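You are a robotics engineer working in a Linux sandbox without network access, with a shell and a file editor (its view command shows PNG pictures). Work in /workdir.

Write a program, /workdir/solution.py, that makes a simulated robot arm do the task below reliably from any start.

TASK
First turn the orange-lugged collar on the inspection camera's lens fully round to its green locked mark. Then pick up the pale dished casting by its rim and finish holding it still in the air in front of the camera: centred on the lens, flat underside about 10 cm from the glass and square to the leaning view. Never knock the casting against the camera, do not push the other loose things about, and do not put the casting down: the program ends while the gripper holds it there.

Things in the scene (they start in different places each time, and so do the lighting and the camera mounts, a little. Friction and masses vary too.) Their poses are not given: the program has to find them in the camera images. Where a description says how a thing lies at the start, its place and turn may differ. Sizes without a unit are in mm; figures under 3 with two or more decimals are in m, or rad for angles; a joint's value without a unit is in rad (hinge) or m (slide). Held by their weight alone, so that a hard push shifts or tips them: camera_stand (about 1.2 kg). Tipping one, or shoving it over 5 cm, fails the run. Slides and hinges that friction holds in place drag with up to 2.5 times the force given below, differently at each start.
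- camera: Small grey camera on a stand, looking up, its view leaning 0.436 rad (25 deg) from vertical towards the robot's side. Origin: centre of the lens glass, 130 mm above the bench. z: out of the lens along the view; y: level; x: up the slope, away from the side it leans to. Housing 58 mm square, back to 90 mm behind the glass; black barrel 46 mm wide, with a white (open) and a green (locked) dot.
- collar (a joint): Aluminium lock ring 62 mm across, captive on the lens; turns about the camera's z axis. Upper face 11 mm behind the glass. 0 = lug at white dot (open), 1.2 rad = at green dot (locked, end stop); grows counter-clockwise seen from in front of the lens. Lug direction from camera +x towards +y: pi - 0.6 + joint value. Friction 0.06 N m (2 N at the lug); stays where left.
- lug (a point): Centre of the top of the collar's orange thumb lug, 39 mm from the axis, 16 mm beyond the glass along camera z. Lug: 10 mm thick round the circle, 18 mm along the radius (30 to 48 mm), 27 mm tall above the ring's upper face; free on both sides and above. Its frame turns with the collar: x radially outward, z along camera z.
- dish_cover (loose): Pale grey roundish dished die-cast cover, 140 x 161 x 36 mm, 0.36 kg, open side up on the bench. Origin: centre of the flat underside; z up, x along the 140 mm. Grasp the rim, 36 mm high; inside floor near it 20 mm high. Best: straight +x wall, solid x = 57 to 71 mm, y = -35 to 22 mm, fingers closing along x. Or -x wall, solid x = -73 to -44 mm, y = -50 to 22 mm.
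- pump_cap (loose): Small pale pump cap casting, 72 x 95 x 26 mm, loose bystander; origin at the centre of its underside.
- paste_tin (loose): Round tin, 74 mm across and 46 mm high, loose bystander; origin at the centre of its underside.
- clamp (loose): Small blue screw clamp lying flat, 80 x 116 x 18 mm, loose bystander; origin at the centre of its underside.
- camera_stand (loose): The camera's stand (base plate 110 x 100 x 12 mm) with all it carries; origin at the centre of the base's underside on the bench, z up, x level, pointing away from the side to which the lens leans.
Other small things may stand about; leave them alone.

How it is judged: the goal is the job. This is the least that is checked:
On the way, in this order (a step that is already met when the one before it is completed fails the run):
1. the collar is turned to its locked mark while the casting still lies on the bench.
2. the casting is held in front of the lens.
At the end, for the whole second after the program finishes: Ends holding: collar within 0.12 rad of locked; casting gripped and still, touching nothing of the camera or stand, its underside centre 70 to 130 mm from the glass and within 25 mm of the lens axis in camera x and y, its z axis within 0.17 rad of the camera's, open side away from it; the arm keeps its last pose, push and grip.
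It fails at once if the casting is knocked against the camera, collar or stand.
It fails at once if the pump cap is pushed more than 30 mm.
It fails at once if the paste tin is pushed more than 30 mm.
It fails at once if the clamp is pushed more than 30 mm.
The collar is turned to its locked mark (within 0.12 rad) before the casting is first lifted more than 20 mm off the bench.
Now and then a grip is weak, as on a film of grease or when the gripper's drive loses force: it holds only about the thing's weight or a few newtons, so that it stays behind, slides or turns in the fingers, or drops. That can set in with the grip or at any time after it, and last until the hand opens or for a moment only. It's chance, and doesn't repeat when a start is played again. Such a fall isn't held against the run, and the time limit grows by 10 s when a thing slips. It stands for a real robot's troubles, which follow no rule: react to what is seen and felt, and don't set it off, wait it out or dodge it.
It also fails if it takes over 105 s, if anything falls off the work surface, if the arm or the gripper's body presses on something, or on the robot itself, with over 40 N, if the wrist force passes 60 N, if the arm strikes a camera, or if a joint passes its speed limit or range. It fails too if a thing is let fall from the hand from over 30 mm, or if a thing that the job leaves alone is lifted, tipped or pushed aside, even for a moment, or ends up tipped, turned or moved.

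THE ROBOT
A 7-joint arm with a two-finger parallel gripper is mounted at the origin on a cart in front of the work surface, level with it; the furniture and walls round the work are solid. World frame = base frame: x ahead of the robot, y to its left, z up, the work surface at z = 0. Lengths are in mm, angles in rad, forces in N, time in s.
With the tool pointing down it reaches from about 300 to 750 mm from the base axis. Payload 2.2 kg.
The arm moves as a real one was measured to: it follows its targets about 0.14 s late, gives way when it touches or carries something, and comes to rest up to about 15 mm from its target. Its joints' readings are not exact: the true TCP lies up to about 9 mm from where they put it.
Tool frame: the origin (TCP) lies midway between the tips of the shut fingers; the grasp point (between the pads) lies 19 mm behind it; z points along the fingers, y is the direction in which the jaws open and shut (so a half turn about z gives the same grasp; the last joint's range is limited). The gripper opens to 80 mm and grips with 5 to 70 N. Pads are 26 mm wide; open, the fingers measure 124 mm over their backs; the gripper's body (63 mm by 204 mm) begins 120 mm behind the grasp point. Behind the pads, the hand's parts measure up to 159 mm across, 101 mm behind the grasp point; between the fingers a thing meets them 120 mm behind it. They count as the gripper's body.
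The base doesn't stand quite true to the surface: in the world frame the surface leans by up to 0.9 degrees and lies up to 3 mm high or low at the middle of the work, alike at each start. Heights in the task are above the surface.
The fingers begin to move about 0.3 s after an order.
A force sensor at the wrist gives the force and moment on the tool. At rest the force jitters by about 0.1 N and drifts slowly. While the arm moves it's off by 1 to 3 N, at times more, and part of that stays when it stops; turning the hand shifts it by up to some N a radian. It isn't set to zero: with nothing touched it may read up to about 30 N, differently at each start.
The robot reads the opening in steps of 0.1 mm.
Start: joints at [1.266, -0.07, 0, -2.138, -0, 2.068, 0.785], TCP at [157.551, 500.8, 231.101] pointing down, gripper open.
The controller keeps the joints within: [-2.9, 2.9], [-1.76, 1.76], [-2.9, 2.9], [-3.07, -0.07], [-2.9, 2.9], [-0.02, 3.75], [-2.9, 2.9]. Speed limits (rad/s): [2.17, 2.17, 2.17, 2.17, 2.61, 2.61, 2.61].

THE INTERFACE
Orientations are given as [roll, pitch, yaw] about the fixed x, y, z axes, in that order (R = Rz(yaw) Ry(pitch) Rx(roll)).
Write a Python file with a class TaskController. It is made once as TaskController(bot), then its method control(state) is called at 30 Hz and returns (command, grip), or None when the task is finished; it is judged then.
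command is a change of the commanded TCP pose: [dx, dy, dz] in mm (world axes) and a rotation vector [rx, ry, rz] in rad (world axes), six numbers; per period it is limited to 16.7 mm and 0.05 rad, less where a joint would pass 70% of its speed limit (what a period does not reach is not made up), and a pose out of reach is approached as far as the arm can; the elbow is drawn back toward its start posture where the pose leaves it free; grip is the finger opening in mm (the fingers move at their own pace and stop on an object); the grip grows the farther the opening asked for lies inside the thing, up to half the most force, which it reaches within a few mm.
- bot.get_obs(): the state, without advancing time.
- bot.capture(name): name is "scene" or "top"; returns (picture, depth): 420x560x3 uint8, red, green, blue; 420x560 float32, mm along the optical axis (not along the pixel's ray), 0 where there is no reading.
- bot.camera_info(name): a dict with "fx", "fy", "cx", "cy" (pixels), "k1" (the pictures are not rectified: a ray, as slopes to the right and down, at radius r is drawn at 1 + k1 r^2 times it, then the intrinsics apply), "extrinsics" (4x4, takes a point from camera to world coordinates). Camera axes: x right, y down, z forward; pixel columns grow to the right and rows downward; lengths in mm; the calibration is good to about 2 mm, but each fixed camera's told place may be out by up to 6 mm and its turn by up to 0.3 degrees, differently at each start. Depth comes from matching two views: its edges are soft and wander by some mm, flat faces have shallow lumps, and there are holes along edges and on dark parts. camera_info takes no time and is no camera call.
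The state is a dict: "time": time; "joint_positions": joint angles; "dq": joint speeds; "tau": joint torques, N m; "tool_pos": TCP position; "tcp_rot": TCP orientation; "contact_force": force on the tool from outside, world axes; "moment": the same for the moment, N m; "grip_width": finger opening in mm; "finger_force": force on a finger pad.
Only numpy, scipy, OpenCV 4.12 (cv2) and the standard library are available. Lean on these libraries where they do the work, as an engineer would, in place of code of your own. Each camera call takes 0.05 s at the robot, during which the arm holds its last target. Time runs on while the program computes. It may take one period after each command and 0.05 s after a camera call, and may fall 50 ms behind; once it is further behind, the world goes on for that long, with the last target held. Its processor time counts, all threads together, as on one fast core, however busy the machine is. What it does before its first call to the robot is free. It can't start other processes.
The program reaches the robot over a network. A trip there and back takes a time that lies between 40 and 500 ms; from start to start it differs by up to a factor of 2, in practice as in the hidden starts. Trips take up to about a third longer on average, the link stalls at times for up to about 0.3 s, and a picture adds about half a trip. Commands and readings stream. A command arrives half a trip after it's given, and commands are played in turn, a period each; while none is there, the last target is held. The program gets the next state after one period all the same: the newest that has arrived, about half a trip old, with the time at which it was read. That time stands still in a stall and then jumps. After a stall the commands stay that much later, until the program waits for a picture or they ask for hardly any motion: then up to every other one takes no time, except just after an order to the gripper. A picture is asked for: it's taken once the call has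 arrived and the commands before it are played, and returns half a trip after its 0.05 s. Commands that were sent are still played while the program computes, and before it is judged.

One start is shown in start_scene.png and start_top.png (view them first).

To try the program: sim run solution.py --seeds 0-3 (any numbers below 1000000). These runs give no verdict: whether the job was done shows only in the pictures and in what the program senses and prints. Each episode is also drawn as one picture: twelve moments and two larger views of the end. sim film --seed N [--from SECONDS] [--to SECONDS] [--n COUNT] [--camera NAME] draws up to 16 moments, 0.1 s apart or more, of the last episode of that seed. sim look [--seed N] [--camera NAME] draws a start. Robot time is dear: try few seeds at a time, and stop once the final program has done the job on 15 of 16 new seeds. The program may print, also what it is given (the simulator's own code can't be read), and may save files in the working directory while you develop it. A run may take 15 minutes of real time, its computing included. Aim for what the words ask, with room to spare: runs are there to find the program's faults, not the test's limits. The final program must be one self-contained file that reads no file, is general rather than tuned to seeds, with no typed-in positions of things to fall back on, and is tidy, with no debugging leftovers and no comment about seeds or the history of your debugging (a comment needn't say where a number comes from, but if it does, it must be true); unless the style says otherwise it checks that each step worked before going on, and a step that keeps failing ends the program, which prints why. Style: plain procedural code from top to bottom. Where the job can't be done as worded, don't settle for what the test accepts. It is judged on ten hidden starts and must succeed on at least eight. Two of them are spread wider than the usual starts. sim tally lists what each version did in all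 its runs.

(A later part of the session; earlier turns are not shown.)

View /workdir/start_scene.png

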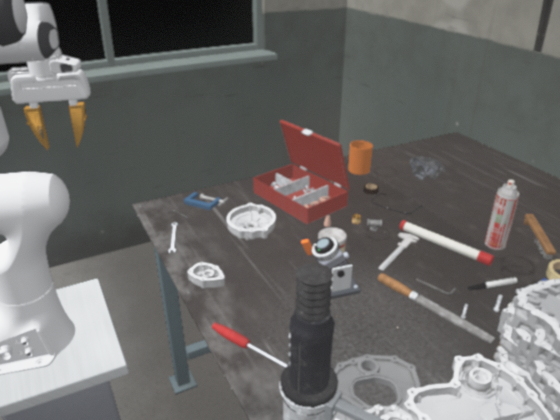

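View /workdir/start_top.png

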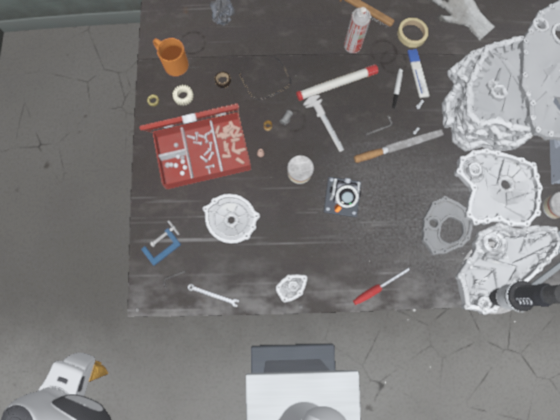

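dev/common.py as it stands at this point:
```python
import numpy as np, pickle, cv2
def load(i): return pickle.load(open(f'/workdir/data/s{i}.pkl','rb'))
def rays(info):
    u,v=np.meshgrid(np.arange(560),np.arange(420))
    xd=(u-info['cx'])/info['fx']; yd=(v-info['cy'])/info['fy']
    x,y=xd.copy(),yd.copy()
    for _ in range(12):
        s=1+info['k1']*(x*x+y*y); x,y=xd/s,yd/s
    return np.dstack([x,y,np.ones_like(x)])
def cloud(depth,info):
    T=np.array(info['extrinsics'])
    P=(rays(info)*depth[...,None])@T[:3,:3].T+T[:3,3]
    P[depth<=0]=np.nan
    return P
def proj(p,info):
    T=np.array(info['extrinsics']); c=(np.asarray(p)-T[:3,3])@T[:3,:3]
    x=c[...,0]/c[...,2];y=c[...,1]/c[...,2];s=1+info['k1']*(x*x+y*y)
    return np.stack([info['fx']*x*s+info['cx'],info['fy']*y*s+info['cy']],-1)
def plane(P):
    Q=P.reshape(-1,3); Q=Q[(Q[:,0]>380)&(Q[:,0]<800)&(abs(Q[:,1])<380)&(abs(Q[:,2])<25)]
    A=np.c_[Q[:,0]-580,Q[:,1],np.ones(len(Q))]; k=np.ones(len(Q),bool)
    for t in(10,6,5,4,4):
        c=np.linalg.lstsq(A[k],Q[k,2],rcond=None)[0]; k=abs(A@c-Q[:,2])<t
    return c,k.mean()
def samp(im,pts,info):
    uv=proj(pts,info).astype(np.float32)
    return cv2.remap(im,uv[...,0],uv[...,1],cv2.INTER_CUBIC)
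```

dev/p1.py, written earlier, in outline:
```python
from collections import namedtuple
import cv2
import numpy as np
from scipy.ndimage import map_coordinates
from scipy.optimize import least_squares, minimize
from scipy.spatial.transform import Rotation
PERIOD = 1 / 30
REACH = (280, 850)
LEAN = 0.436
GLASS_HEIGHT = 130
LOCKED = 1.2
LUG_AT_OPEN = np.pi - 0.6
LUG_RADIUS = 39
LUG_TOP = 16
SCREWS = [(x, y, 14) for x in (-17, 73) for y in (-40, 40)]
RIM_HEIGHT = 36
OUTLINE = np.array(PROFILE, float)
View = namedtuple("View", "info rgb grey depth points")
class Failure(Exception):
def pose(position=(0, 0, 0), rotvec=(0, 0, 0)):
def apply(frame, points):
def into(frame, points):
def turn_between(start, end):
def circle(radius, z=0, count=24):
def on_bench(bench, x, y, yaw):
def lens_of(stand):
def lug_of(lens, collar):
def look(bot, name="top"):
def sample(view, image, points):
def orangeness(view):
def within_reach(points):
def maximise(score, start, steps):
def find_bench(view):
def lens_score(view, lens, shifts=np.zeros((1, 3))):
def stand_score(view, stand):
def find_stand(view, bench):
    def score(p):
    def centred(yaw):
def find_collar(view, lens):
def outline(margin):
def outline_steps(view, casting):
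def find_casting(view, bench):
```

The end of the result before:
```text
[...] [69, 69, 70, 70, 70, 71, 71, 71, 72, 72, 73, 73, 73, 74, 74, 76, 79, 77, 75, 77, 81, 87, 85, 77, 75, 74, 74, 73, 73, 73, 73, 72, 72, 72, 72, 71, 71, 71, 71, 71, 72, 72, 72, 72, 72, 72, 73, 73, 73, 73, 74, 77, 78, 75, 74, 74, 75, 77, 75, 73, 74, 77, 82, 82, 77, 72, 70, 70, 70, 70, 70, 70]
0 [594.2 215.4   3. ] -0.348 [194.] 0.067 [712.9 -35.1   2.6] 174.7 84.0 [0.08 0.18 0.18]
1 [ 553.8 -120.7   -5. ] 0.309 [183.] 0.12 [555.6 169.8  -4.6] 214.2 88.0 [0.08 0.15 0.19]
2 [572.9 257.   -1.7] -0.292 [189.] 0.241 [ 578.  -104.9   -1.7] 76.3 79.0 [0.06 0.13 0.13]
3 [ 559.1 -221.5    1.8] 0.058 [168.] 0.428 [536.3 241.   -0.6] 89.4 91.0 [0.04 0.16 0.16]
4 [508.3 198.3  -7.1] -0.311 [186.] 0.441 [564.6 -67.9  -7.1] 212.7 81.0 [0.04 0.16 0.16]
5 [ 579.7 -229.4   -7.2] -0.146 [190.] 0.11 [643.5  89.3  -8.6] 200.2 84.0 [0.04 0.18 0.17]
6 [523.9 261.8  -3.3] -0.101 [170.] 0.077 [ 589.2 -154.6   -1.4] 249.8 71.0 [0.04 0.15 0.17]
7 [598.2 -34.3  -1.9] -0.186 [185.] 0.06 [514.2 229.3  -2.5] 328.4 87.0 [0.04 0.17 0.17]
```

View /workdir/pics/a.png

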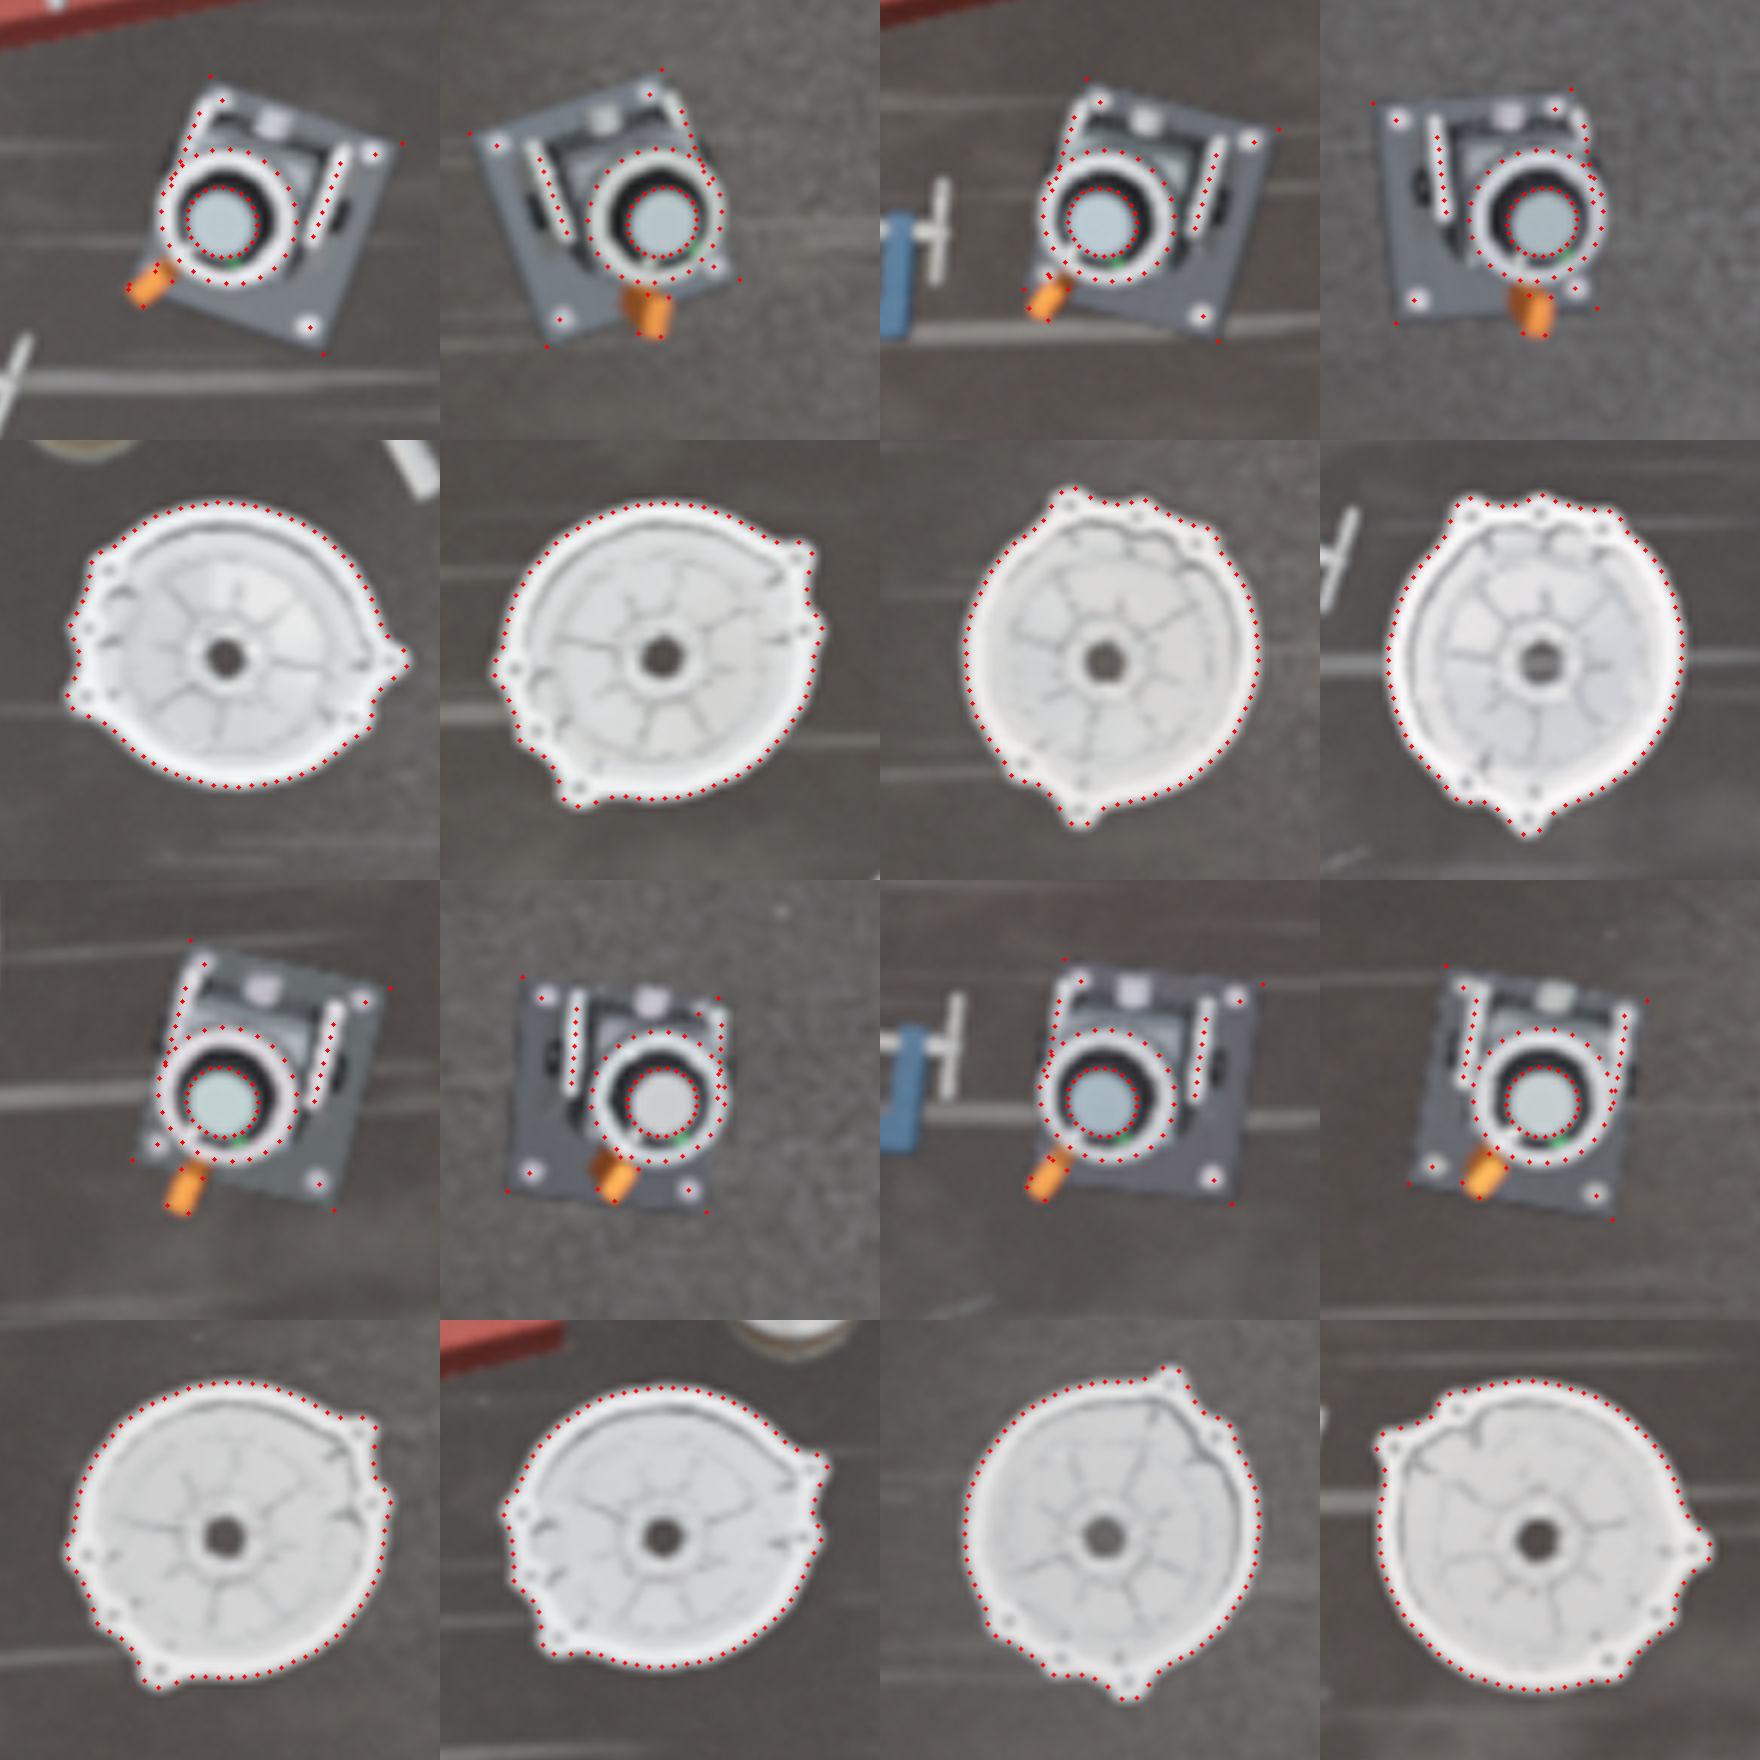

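```bash
cd /workdir/dev; cat > m1.py <<'E'

# ---------------------------------------------------------------- motion
class Robot:
    def __init__(self, bot):
        self.bot = bot
        self.state = bot.get_obs()
        self.target = tool_pose(self)
        self.grip = 80.0

def tool_pose(robot):
    return pose(robot.state["tool_pos"], Rotation.from_euler("xyz", robot.state["tcp_rot"]).as_rotvec())

def step(robot, target):
    command = np.r_[target[:3, 3] - robot.target[:3, 3], turn_between(robot.target, target)]
    robot.target = target
    robot.state = yield command, robot.grip

def wait(robot, seconds):
    for _ in range(round(seconds / PERIOD)):
        yield from step(robot, robot.target)

def shifted(frame, shift, turn=(0, 0, 0)):
    result = pose(rotvec=turn) @ frame
    result[:3, 3] = frame[:3, 3] + shift
    return result

def move(robot, goal, speed=220, turn_speed=0.8):
    start = robot.target
    shift, turn = goal[:3, 3] - start[:3, 3], turn_between(start, goal)
    seconds = 0.25 + 1.3 * max(np.linalg.norm(shift) / speed, np.linalg.norm(turn) / turn_speed)
    for share in 0.5 - 0.5 * np.cos(np.linspace(0, np.pi, round(seconds / PERIOD) + 1)[1:]):
        yield from step(robot, shifted(start, share * shift, share * turn))
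E
cat > e1.py <<'E'

import pickle
LOG=[];PICS=[]
DOWN=pose(rotvec=(np.pi,0,0))
def job(r):
    v=look(r.bot); b=find_bench(v); st=find_stand(v,b); L=lens_of(st); c=find_collar(v,L); ca=find_casting(v,b)
    def rep(tag,goal):
        T=tool_pose(r); print(tag,round(r.state['time'],1),(T[:3,3]-goal[:3,3]).round(1),turn_between(goal,T).round(3),r.state['contact_force'].round(1),r.state['moment'].round(2),r.state['joint_positions'].round(2))
    def snap():
        PICS.append(dict(state=r.state,**{n:[r.bot.capture(n)] for n in('top','scene')},**{n+'_info':r.bot.camera_info(n) for n in('top','scene')}))
    mid=lug_of(L,0.6)@pose(rotvec=(0,0,np.pi))@DOWN
    r.grip=0
    yield from move(r,shifted(r.target,(60,0,60)))
    for k,g in enumerate([mid@pose((0,0,-70))@pose(rotvec=(0,0.45,0)),mid@pose((0,0,-45))@pose(rotvec=(0,0.25,0)),mid@pose((0,0,-45)),lug_of(L,c)@pose(rotvec=(0,0,np.pi))@DOWN@pose((0,0,-30)),pose((400,st[1,3]*.7,250))@DOWN]):
        yield from move(r,g)
        yield from wait(r,1.2); rep('arr%d'%k,g)
        for j in range(2):
            T=tool_pose(r); yield from move(r,shifted(r.target,g[:3,3]-T[:3,3],turn_between(T,g)))
            yield from wait(r,1.0); rep('  cor',g)
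        snap()
        if k==1: r.grip=36
    r.grip=0
    g=ca@pose((35,0,70))@pose(rotvec=(0,0,0)); g[:3,:3]=DOWN[:3,:3]
    yield from move(r,shifted(g,(0,0,180))); yield from move(r,g); yield from wait(r,1); rep('above',g)
    f0=r.state['contact_force'].copy()
    for i in range(300):
        yield from step(r,shifted(r.target,(0,0,-.4)))
        if r.state['contact_force'][2]-f0[2]>10: break
    yield from wait(r,1); rep('press',r.target)
    yield from move(r,g); yield from wait(r,.5)
    pickle.dump((LOG,PICS,st,ca,b,c),open('/workdir/data/e1_%d.pkl'%st[0,3],'wb'))
class TaskController:
    def __init__(s,bot): s.r=Robot(bot); s.g=job(s.r); s.first=True
    def control(s,state):
        LOG.append((state,s.r.target))
        try:
            if s.first: s.first=False; return next(s.g)
            return s.g.send(state)
        except StopIteration: return None
E
cat p1.py m1.py e1.py > x.py; cd ..; sim run dev/x.py --seeds 0,5; ls data pics
```

```text
seed 0: ran (47.95 s, 0.15 s of it while the program computed)
  peaks (forces smoothed over 0.04 s; joint_speed as a share of its limit): {'wrist_N': 13.97, 'joint_speed': 0.56}
  printed:
    arr0 5.7 [-7.2 -1.3 -3.5] [0.    0.023 0.008] [ 6.4 -4.6 -1. ] [ 0.52  1.3  -0.14] [ 0.56 -0.07  0.11 -2.46 -1.33  2.42  2.85]
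      cor 6.9 [-0.  -0.6  1.3] [-0.002 -0.    -0.001] [ 6.4 -4.3 -0.9] [ 0.55  1.33 -0.13] [ 0.47 -0.06  0.2  -2.45 -1.35  2.41  2.87]
      cor 8.2 [ 1.7 -2.   1.4] [-0.012 -0.009 -0.004] [ 6.6 -4.5 -0.7] [ 0.56  1.32 -0.14] [ 0.16 -0.06  0.52 -2.44 -1.35  2.41  2.88]
    arr1 11.1 [-2.2 -5.4  0.9] [-0.003 -0.01  -0.005] [ 7.5 -4.8 -2. ] [ 0.43  1.04 -0.13] [ 0.2  -0.02  0.36 -2.41 -1.1   2.54  2.6 ]
      cor 12.4 [-0.4  0.1 -0.1] [0.003 0.    0.   ] [ 7.5 -4.9 -2.4] [ 0.4   1.03 -0.14] [ 0.34 -0.01  0.23 -2.39 -1.09  2.54  2.59]
      cor 13.7 [-0.2  0.6 -0.1] [0.003 0.001 0.001] [ 7.5 -5.  -2.2] [ 0.4   1.04 -0.14] [ 0.42 -0.01  0.15 -2.39 -1.09  2.54  2.59]
    arr2 16.5 [-1.9 -4.2 -0.2] [-0.    -0.012 -0.004] [ 8.2 -5.2 -3.8] [ 0.23  0.62 -0.12] [ 0.45 -0.    0.06 -2.33 -0.61  2.54  2.12]
      cor 17.8 [ 0.1  0.2 -0.1] [ 0.002 -0.001  0.   ] [ 8.  -5.6 -4.4] [ 0.22  0.62 -0.13] [ 0.48  0.01  0.04 -2.31 -0.58  2.52  2.1 ]
      cor 19.1 [-0.   0.   0.1] [ 0. -0.  0.] [ 8.2 -5.6 -4.2] [ 0.21  0.6  -0.14] [ 0.49  0.01  0.03 -2.31 -0.58  2.52  2.1 ]
    arr3 22.6 [-5.3 -5.3 -0.5] [-0.007  0.012  0.011] [ 6.4 -8.8 -4.2] [ 0.18  0.64 -0.19] [ 0.53  0.08 -0.01 -2.26 -0.58  2.52  2.62]
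      cor 23.9 [-1.   0.6 -0.4] [ 0.004  0.005 -0.003] [ 6.3 -9.3 -4. ] [ 0.14  0.65 -0.2 ] [ 0.55  0.09 -0.02 -2.24 -0.58  2.53  2.64]
      cor 25.1 [-0.6  0.4 -0.1] [ 0.003  0.002 -0.001] [ 6.1 -9.2 -4.3] [ 0.16  0.66 -0.19] [ 0.56  0.09 -0.03 -2.24 -0.58  2.53  2.64]
    arr4 29.4 [ 7.   1.  -2.8] [-0.015 -0.002 -0.006] [ 8.9 -2.7 -7.4] [-0.04 -0.27 -0.08] [ 0.54 -0.36 -0.16 -2.39 -0.08  2.03  1.22]
      cor 30.7 [ 0.9  0.4 -0.5] [-0.001  0.004  0.   ] [ 9.  -2.6 -7.4] [-0.08 -0.27 -0.09] [ 0.48 -0.38 -0.11 -2.4  -0.04  2.02  1.18]
      cor 31.8 [-0.4 -0.  -0.1] [-0.     0.003  0.   ] [ 9.  -2.5 -7.2] [-0.09 -0.27 -0.09] [ 0.44 -0.38 -0.08 -2.41 -0.03  2.02  1.17]
    above 37.7 [-0.4  0.4 -2.4] [-0.011  0.009 -0.004] [ 8.8 -3.  -7.3] [-0.08 -0.27 -0.09] [ 0.04  0.58 -0.08 -1.65  0.04  2.22  0.74]
    press 45.1 [-0.2  2.7 25.1] [0.002 0.005 0.005] [ 5.1 -2.3  6. ] [-0.01  0.92 -0.07] [-0.01  0.65 -0.03 -1.67  0.02  2.32  0.74]
seed 5: stopped at 41.98 s: the force at the wrist passed 60 N (41.98 s, 0.28 s of it while the program computed)
  peaks (forces smoothed over 0.04 s; joint_speed as a share of its limit): {'wrist_N': 60.5, 'joint_speed': 0.72}
  printed:
    arr0 7.7 [-5.1  6.2 -1. ] [-0.009  0.012  0.017] [-1.  -6.  -1.6] [-0.09  1.61 -0.19] [-0.09 -0.02 -0.67 -2.79 -0.91  3.73  1.14]
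      cor 8.9 [-1.1 -0.8  1. ] [-0.005  0.007 -0.003] [-1.  -6.1 -1.4] [-0.07  1.61 -0.21] [-0.41 -0.01 -0.35 -2.77 -0.9   3.73  1.16]
      cor 10.2 [-1.3 -2.8  0.4] [-0.004  0.007 -0.01 ] [-0.7 -5.9 -1.4] [-0.04  1.59 -0.21] [-0.88 -0.01  0.12 -2.77 -0.89  3.73  1.16]
    arr1 13.7 [-5.2  4.4  5.3] [-0.008 -0.018  0.001] [ 0.1 -6.1 -1.1] [-0.13  1.29 -0.17] [-0.88  0.02  0.13 -2.51 -1.59  3.51  1.88]
      cor 15.0 [-0.7 -1.3  0.5] [ 0.001 -0.001  0.   ] [ 0.3 -6.1 -0.5] [-0.13  1.27 -0.16] [-0.85  0.06  0.1  -2.44 -1.73  3.5   2.03]
      cor 16.2 [-0.3  0.3 -0.5] [0.    0.001 0.003] [ 0.3 -6.2 -1. ] [-0.15  1.25 -0.16] [-0.8   0.06  0.06 -2.44 -1.73  3.5   2.03]
    arr2 19.7 [0.3 4.6 0.8] [-0.014 -0.132  0.004] [ 1.4 -6.3 -0.2] [-0.18  0.99 -0.17] [-0.31  0.14 -0.33 -2.15 -2.42  3.6   2.86]
      cor 21.2 [-4.9  1.7 -7.6] [-0.011 -0.037  0.014] [ 2.1 -6.6  0. ] [-0.21  0.8  -0.14] [ 0.15  0.26 -0.81 -2.06 -2.4   3.73  2.89]
      cor 22.5 [ -6.3   0.2 -12.7] [-0.011 -0.027  0.003] [ 1.8 -6.2 -0.3] [-0.19  0.78 -0.14] [ 0.17  0.28 -0.84 -2.06 -2.39  3.74  2.89]
    arr3 26.3 [ -4.1   7.3 -25.7] [-0.107 -0.149 -0.026] [ 1.5 -7.  -0.5] [ 0.04  0.99 -0.31] [ 0.24  0.13 -0.85 -2.41 -1.78  3.4   2.71]
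      cor 27.9 [-18.4   4.8 -26.9] [-0.042 -0.081 -0.007] [ 1.6 -7.5 -0.5] [-0.12  0.89 -0.3 ] [ 0.6   0.41 -1.3  -2.3  -1.83  3.73  2.88]
      cor 29.3 [-18.3  -1.1 -36.6] [-0.022 -0.07  -0.007] [ 1.9 -7.4 -0.2] [-0.15  0.83 -0.3 ] [ 0.47  0.41 -1.2  -2.28 -1.85  3.74  2.88]
    arr4 33.5 [ -3.8  -4.1 -95.2] [ 0.04  -0.394 -0.113] [ 2.4 -6.9 -0.5] [-0.41  0.64 -0.13] [ 1.66  0.1  -2.36 -2.39 -2.53  3.76  2.88]
      cor 35.4 [ -33.1    9.7 -149.7] [-0.031 -0.216  0.027] [ 3.  -6.  -0.7] [-0.3   0.27 -0.04] [ 0.89  0.21 -1.49 -2.39 -2.59  3.75  2.88]
      cor 37.6 [ -51.8   -9.1 -152.4] [-0.061 -0.184  0.025] [ 3.2 -6.1 -0.8] [-0.23  0.18 -0.02] [ 0.89  0.22 -1.53 -2.4  -2.63  3.75  2.88]
seed 0 drawn, picture: /workdir/pics/film_10_0.png
seed 5 drawn, picture: /workdir/pics/film_10_5.png
2 run
data:
e1_594.pkl
s0.pkl
s1.pkl
s2.pkl
s3.pkl
s4.pkl
s5.pkl
s6.pkl
s7.pkl

pics:
a.png
all_scene.png
all_top.png
film_10_0.png
film_10_5.png
z_cam.png
z_dish.png
```

```bash
cd /workdir/dev; cat > v5.py <<'E'
from common import *
LOG,PICS,st,ca,b,c=pickle.load(open('../data/e1_594.pkl','rb'))
rows=[[],[],[]]
for d in PICS:
    p=d['state']['tool_pos']
    for k,n in enumerate(('top','scene')):
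        uv=proj(p,d[n+'_info']); im=cv2.resize(d[n][0][0][...,::-1],None,fx=4,fy=4,interpolation=cv2.INTER_CUBIC)
        cv2.circle(im,tuple((uv*4+1.5).astype(int)),2,(255,0,0),-1)
        rows[k].append(cv2.getRectSubPix(im,(400,500),tuple(uv*4+[0,60 if k==0 else -100])))
    z=cloud(d['top'][0][1],d['top_info'])[...,2]; uv=proj(p,d['top_info'])
    im=cv2.applyColorMap(np.clip(np.nan_to_num(z)/400*255,0,255).astype(np.uint8),cv2.COLORMAP_TURBO); im[np.isnan(z)]=0
    rows[2].append(cv2.getRectSubPix(cv2.resize(im,None,fx=4,fy=4,interpolation=0),(400,500),tuple(uv*4+[0,60])))
cv2.imwrite('../pics/a.png',np.vstack([np.hstack(r) for r in rows]))
E
python3 v5.py
```

View /workdir/pics/a.png

View /workdir/pics/film_10_0.png

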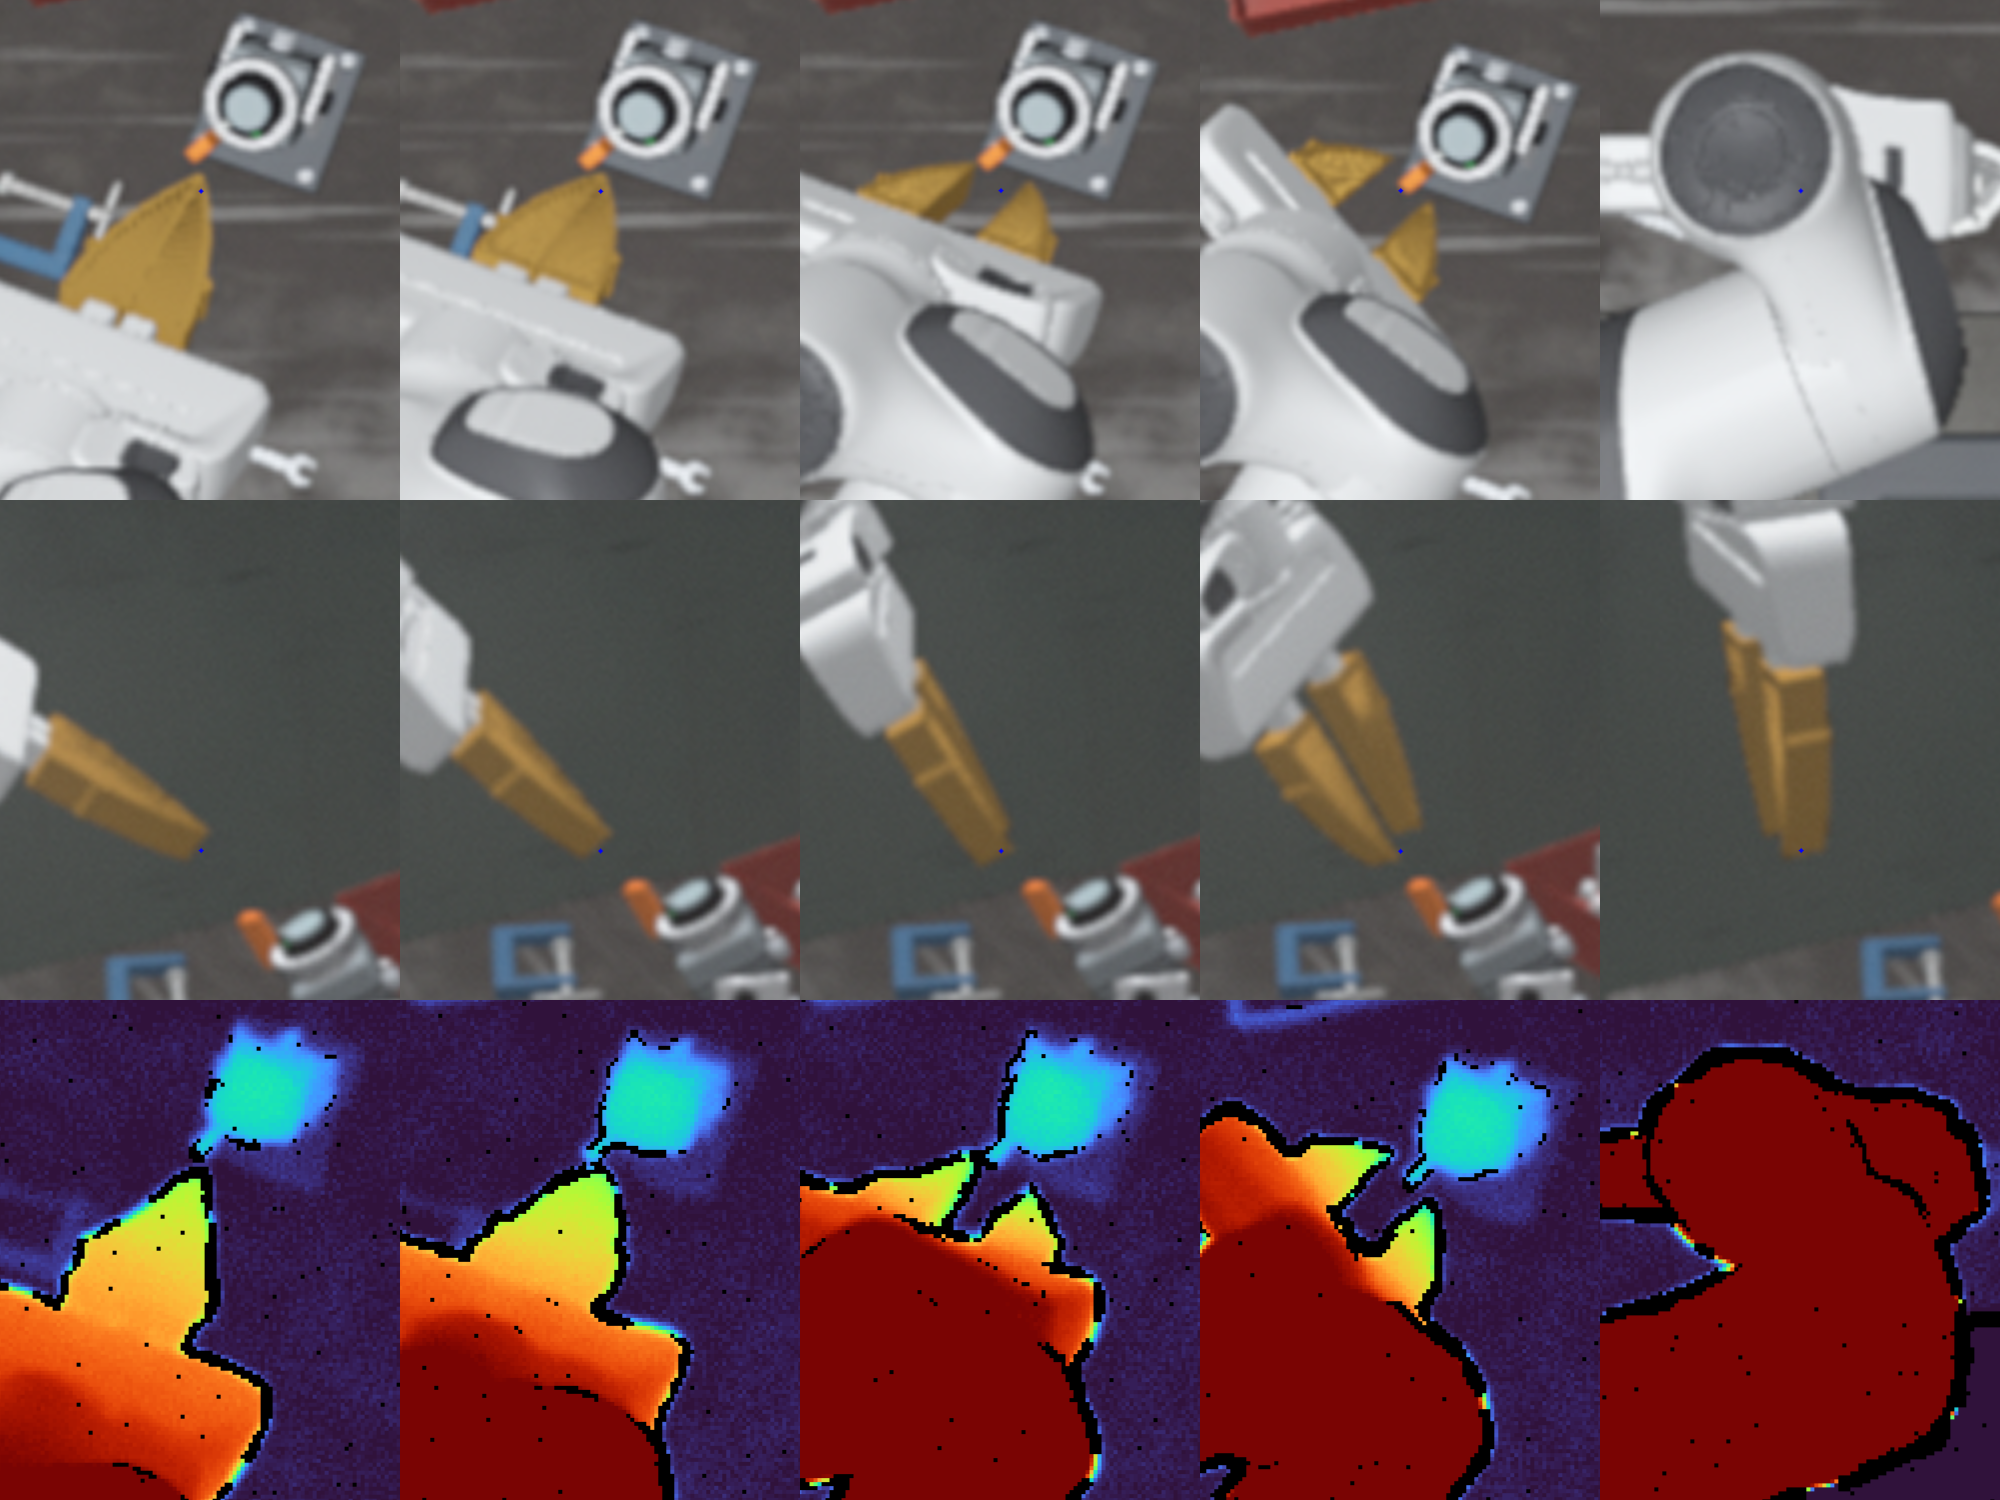

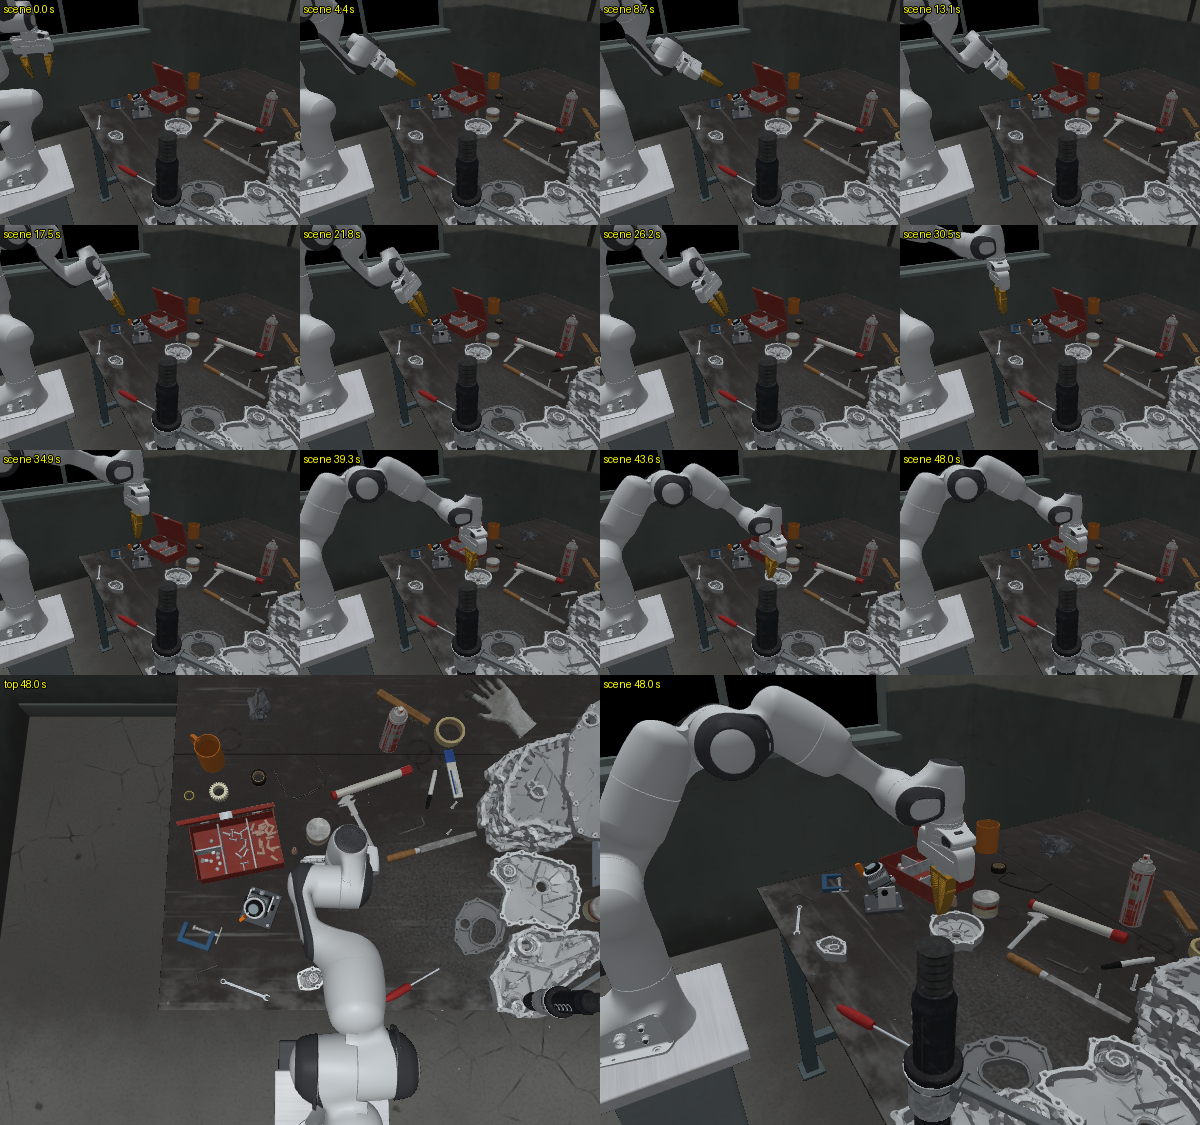

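```bash
cd /workdir/dev; cat > kin.py <<'E'
import numpy as np,pickle
from p1 import *
DH=[(0,333,0),(0,0,-1),(0,316,1),(82.5,0,1),(-82.5,384,-1),(0,0,1),(88,0,1)]
Q0=np.array([1.266,-.07,0,-2.138,0,2.068,.785])
LO=np.array([-2.9,-1.76,-2.9,-3.07,-2.9,-.02,-2.9]);HI=np.array([2.9,1.76,2.9,-.07,2.9,3.75,2.9])
TOOL=np.eye(4)
def fk(q):
    T=np.eye(4);F=[]
    for (a,d,al),t in zip(DH,q):
        ca,sa=(1,0) if al==0 else (0,al); c,s=np.cos(t),np.sin(t)
        T=T@np.array([[c,-s,0,a],[s*ca,c*ca,-sa,-d*sa],[s*sa,c*sa,ca,d*ca],[0,0,0,1]]);F.append(T)
    T=T@TOOL;F=np.array(F)
    return T,np.vstack([np.cross(F[:,:3,2],T[:3,3]-F[:,:3,3]).T/1000,F[:,:3,2].T])
def tp(s): return pose(s['tool_pos'],Rotation.from_euler('xyz',s['tcp_rot']).as_rotvec())
LOG=pickle.load(open('/workdir/data/e1_594.pkl','rb'))[0]
TOOL=np.linalg.inv(fk(LOG[0][0]['joint_positions'])[0])@tp(LOG[0][0])
def ikstep(q,G,k=0.05,W=np.ones(7)):
    for it in range(2):
        T,J=fk(q); e=np.r_[(G[:3,3]-T[:3,3])/1000,turn_between(T,G)]
        Ji=J.T@np.linalg.inv(J@J.T+1e-4*np.eye(6))
        dq=Ji@e
        if it==0:
            n=np.linalg.svd(J)[2][-1]; dq+=k*n*(n@(W*(Q0-q)))
        q=np.clip(q+dq,LO,HI)
    return q
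if __name__=='__main__':
    print(TOOL.round(3))
    print(np.abs([fk(s['joint_positions'])[0][:3,3]-s['tool_pos'] for s,_ in LOG]).max(0))
    Qs=np.array([s['joint_positions'] for s,_ in LOG])
    for W in(np.ones(7),np.r_[0,1,1,1,1,1,0],np.r_[0,0,1,0,0,0,0],np.r_[0,1,1,1,1,1,1],np.r_[1,1,1,1,1,1,0]):
      for k in(.01,.03,.1,.3):
        q=Q0.copy();R=[]
        for s,G in LOG: q=ikstep(q,G,k,W);R.append(q)
        print(W,k,np.sqrt(((np.array(R)[:-8]-Qs[8:])**2).mean(0)).round(2))
    for i in range(0,len(LOG),25): print(i,round(LOG[i][0]['time'],2),Qs[i].round(2),(LOG[i][0]['tool_pos']-LOG[i][1][:3,3]).round(1),LOG[i][0]['contact_force'].round(1),LOG[i][0]['grip_width'])
E
python3 kin.py
```

```text
[[  0.707   0.707  -0.     -0.   ]
 [ -0.707   0.707  -0.     -0.   ]
 [  0.      0.      1.    312.3  ]
 [  0.      0.      0.      1.   ]]
[6.82121026e-13 3.97903932e-13 4.54747351e-13]
[1. 1. 1. 1. 1. 1. 1.] 0.01 [0.38 0.07 0.4  0.06 0.16 0.05 0.13]
[1. 1. 1. 1. 1. 1. 1.] 0.03 [0.39 0.07 0.41 0.06 0.15 0.05 0.13]
[1. 1. 1. 1. 1. 1. 1.] 0.1 [0.4  0.07 0.41 0.06 0.15 0.05 0.13]
[1. 1. 1. 1. 1. 1. 1.] 0.3 [0.4  0.06 0.41 0.06 0.15 0.05 0.13]
[0 1 1 1 1 1 0] 0.01 [0.13 0.06 0.14 0.06 0.06 0.05 0.1 ]
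[0 1 1 1 1 1 0] 0.03 [0.14 0.06 0.14 0.06 0.06 0.05 0.1 ]
[0 1 1 1 1 1 0] 0.1 [0.16 0.05 0.15 0.06 0.06 0.05 0.1 ]
[0 1 1 1 1 1 0] 0.3 [0.16 0.05 0.16 0.06 0.06 0.05 0.11]
[0 0 1 0 0 0 0] 0.01 [0.15 0.06 0.15 0.06 0.07 0.05 0.11]
[0 0 1 0 0 0 0] 0.03 [0.15 0.06 0.15 0.06 0.06 0.05 0.1 ]
[0 0 1 0 0 0 0] 0.1 [0.16 0.05 0.16 0.06 0.06 0.05 0.11]
[0 0 1 0 0 0 0] 0.3 [0.16 0.05 0.16 0.06 0.07 0.05 0.11]
[0 1 1 1 1 1 1] 0.01 [0.12 0.06 0.13 0.06 0.06 0.05 0.1 ]
[0 1 1 1 1 1 1] 0.03 [0.15 0.06 0.15 0.06 0.06 0.05 0.1 ]
[0 1 1 1 1 1 1] 0.1 [0.19 0.05 0.18 0.06 0.06 0.05 0.11]
[0 1 1 1 1 1 1] 0.3 [0.22 0.06 0.2  0.06 0.07 0.05 0.11]
[1 1 1 1 1 1 0] 0.01 [0.39 0.07 0.4  0.06 0.18 0.05 0.14]
[1 1 1 1 1 1 0] 0.03 [0.4  0.07 0.41 0.06 0.16 0.05 0.13]
[1 1 1 1 1 1 0] 0.1 [0.4  0.07 0.41 0.06 0.16 0.05 0.13]
[1 1 1 1 1 1 0] 0.3 [0.4  0.07 0.41 0.06 0.16 0.05 0.13]
0 0.0 [ 1.27 -0.07 -0.   -2.14  0.    2.07  0.79] [0. 0. 0.] [ 2.4  4.4 -7.3] 80.497
25 1.3 [ 1.26 -0.07 -0.03 -2.09  0.    2.02  0.76] [-40.   -1.1 -42.5] [ 1.1  4.4 -8.1] 66.458
50 2.12 [ 1.21 -0.07 -0.06 -1.99 -0.02  1.95  0.72] [-48.1  42.6  13.4] [ 1.9  4.8 -7. ] 0.505
75 2.96 [ 1.08 -0.22 -0.05 -2.3  -0.28  2.25  1.16] [-77.6  77.5  21.3] [ 5.1  3.3 -5. ] 0.505
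100 3.8 [ 0.71 -0.26  0.08 -2.53 -0.9   2.51  2.1 ] [-62.6  50.5  20.6] [ 7.8 -1.7 -2. ] 0.505
125 4.6 [ 0.57 -0.1   0.11 -2.49 -1.3   2.44  2.78] [-17.7   4.    0.1] [ 7.2 -3.9 -1.3] 0.505
150 5.5 [ 0.56 -0.07  0.11 -2.46 -1.33  2.42  2.85] [-7.2 -1.3 -3.5] [ 6.4 -4.7 -1.1] 0.505
175 6.35 [ 0.51 -0.06  0.16 -2.45 -1.35  2.41  2.87] [-9.1 -1.8 -2.2] [ 6.5 -4.3 -0.6] 0.505
200 7.17 [ 0.47 -0.06  0.2  -2.45 -1.35  2.41  2.87] [-7.3 -2.4 -0.8] [ 6.3 -4.3 -0.9] 0.505
225 7.95 [ 0.16 -0.06  0.51 -2.44 -1.35  2.41  2.88] [-5.2 -4.9 -0.7] [ 6.5 -4.4 -0.8] 0.505
250 9.89 [ 0.15 -0.06  0.51 -2.44 -1.33  2.43  2.86] [-8.6  3.1 21.5] [ 5.5 -4.5 -1. ] 0.505
275 10.72 [ 0.16 -0.02  0.41 -2.41 -1.1   2.54  2.6 ] [-2.  -6.2  0.7] [ 7.5 -5.  -1.5] 0.505
300 11.57 [ 0.26 -0.02  0.31 -2.41 -1.1   2.54  2.6 ] [ -4.5 -10.7   1.8] [ 7.2 -4.9 -2.2] 0.505
325 12.41 [ 0.34 -0.01  0.23 -2.39 -1.09  2.54  2.59] [-2.6 -5.3  0.7] [ 7.5 -4.9 -2.3] 0.505
350 13.22 [ 0.4  -0.01  0.17 -2.39 -1.09  2.54  2.59] [-2.8 -4.8  0.7] [ 7.6 -5.1 -2.1] 0.505
375 15.14 [ 0.45 -0.01  0.13 -2.39 -1.08  2.54  2.58] [-1.1 -0.7 -0.2] [ 7.  -4.9 -2.2] 0.505
400 15.98 [ 0.45 -0.    0.07 -2.33 -0.61  2.54  2.12] [-1.5 -4.1  1.1] [ 8.2 -4.8 -4. ] 35.956
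425 16.81 [ 0.46 -0.    0.06 -2.33 -0.61  2.54  2.12] [-3.8 -8.5 -0.4] [ 8.1 -5.  -4. ] 35.956
450 17.59 [ 0.47  0.01  0.05 -2.31 -0.58  2.52  2.1 ] [-1.8 -3.9 -0.2] [ 8.1 -5.6 -4.5] 35.956
475 18.44 [ 0.48  0.01  0.03 -2.31 -0.58  2.52  2.1 ] [-1.8 -3.9 -0.3] [ 8.1 -5.6 -4.2] 35.956
500 20.46 [ 0.5   0.01  0.02 -2.31 -0.58  2.52  2.1 ] [-3.4 -5.1  1. ] [ 8.3 -5.5 -4.1] 35.956
525 21.32 [ 0.51  0.04  0.01 -2.29 -0.58  2.52  2.34] [-12.5 -10.9   6.3] [ 7.7 -7.3 -3.9] 35.956
550 22.15 [ 0.53  0.08 -0.01 -2.26 -0.58  2.52  2.62] [-5.3 -5.3 -0.5] [ 6.2 -8.9 -4.2] 35.956
575 22.93 [ 0.53  0.08 -0.01 -2.26 -0.58  2.52  2.62] [-10.5 -10.6  -1. ] [ 6.4 -8.8 -4.2] 35.956
600 23.8 [ 0.55  0.09 -0.02 -2.24 -0.58  2.53  2.64] [-6.4 -4.6 -0.9] [ 6.3 -9.3 -4.3] 35.956
625 24.64 [ 0.55  0.09 -0.03 -2.24 -0.58  2.53  2.64] [-7.1 -4.1 -1.1] [ 6.2 -9.1 -4.3] 35.956
650 26.63 [ 0.56  0.09 -0.04 -2.24 -0.58  2.53  2.64] [ 5.6  3.8 -7.6] [ 6.1 -9.1 -4.4] 35.956
675 27.48 [ 0.56  0.01 -0.06 -2.29 -0.42  2.52  2.29] [ 85.7  57.  -48.4] [ 7.6 -7.  -4.6] 35.956
700 28.27 [ 0.56 -0.3  -0.16 -2.39 -0.12  2.15  1.42] [ 37.3  14.8 -17. ] [ 7.9 -4.1 -7. ] 35.956
725 29.15 [ 0.55 -0.36 -0.17 -2.39 -0.08  2.03  1.22] [ 7.1  1.  -3.1] [ 9.  -2.8 -7.4] 35.956
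750 29.97 [ 0.51 -0.36 -0.13 -2.39 -0.07  2.03  1.21] [13.8  2.1 -5. ] [ 9.  -2.3 -7.5] 35.956
775 30.79 [ 0.47 -0.38 -0.1  -2.4  -0.04  2.02  1.18] [ 8.3  1.6 -3.6] [ 9.  -2.4 -7.3] 35.956
800 31.65 [ 0.45 -0.38 -0.08 -2.41 -0.03  2.02  1.17] [ 7.8  1.4 -3.6] [ 8.9 -2.6 -7.3] 35.956
825 33.67 [ 0.43 -0.38 -0.06 -2.41 -0.03  2.02  1.16] [-31.   23.3  -3.3] [ 9.1 -2.3 -7.2] 35.956
850 34.39 [ 0.35 -0.28 -0.12 -2.3  -0.03  2.03  1.04] [-133.7   71.8    2.1] [ 7.7 -2.9 -7.8] 0.505
875 35.34 [ 0.19  0.19 -0.19 -1.77  0.02  1.96  0.79] [-63.2  29.5   0. ] [ 9.6 -2.7 -6.1] 0.505
900 36.19 [ 0.1   0.41 -0.15 -1.48  0.04  1.88  0.74] [ -3.6  -0.9 109.7] [ 8.2 -2.6 -6.7] 0.505
925 37.02 [ 0.06  0.56 -0.1  -1.65  0.04  2.19  0.74] [-0.8 -1.1 13.5] [ 9.6 -2.6 -8.2] 0.505
950 37.83 [ 0.04  0.58 -0.08 -1.65  0.04  2.22  0.74] [-0.4  0.8 -0.5] [ 8.8 -2.7 -7.4] 0.505
975 38.7 [ 0.03  0.58 -0.06 -1.65  0.04  2.22  0.74] [-0.1  2.7  8.6] [ 9.2 -2.6 -7.5] 0.505
1000 39.5 [ 0.02  0.59 -0.05 -1.66  0.04  2.24  0.74] [-0.4  3.1  8.9] [ 8.6 -2.5 -7.5] 0.505
1025 40.34 [ 0.01  0.61 -0.04 -1.66  0.03  2.26  0.74] [-0.4  3.   8.8] [ 8.9 -2.6 -7.4] 0.505
1050 41.18 [ 0.    0.62 -0.04 -1.66  0.03  2.28  0.74] [-0.4  2.8  8.8] [ 9.1 -2.6 -7.5] 0.505
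1075 42.0 [-0.    0.64 -0.03 -1.66  0.03  2.29  0.74] [-0.3  2.7  9. ] [ 9.1 -2.7 -7.4] 0.505
1100 42.87 [-0.    0.65 -0.03 -1.66  0.03  2.31  0.74] [-0.2  2.7 10.5] [ 8.4 -2.3 -4.8] 0.505
1125 43.68 [-0.    0.65 -0.03 -1.67  0.03  2.31  0.74] [-0.2  2.7 20.1] [ 6.8 -2.3 -0.2] 0.505
1150 44.48 [-0.01  0.65 -0.03 -1.67  0.03  2.31  0.74] [-0.2  2.7 25.2] [ 5.5 -2.3  4.8] 0.505
1175 45.35 [-0.01  0.65 -0.03 -1.67  0.02  2.32  0.74] [-0.2  2.7 10.5] [ 5.  -2.4  6. ] 0.505
1200 46.17 [-0.01  0.62 -0.03 -1.66  0.02  2.28  0.74] [  2.8   2.9 -30.4] [ 8.9 -2.4 -7.7] 0.505
```

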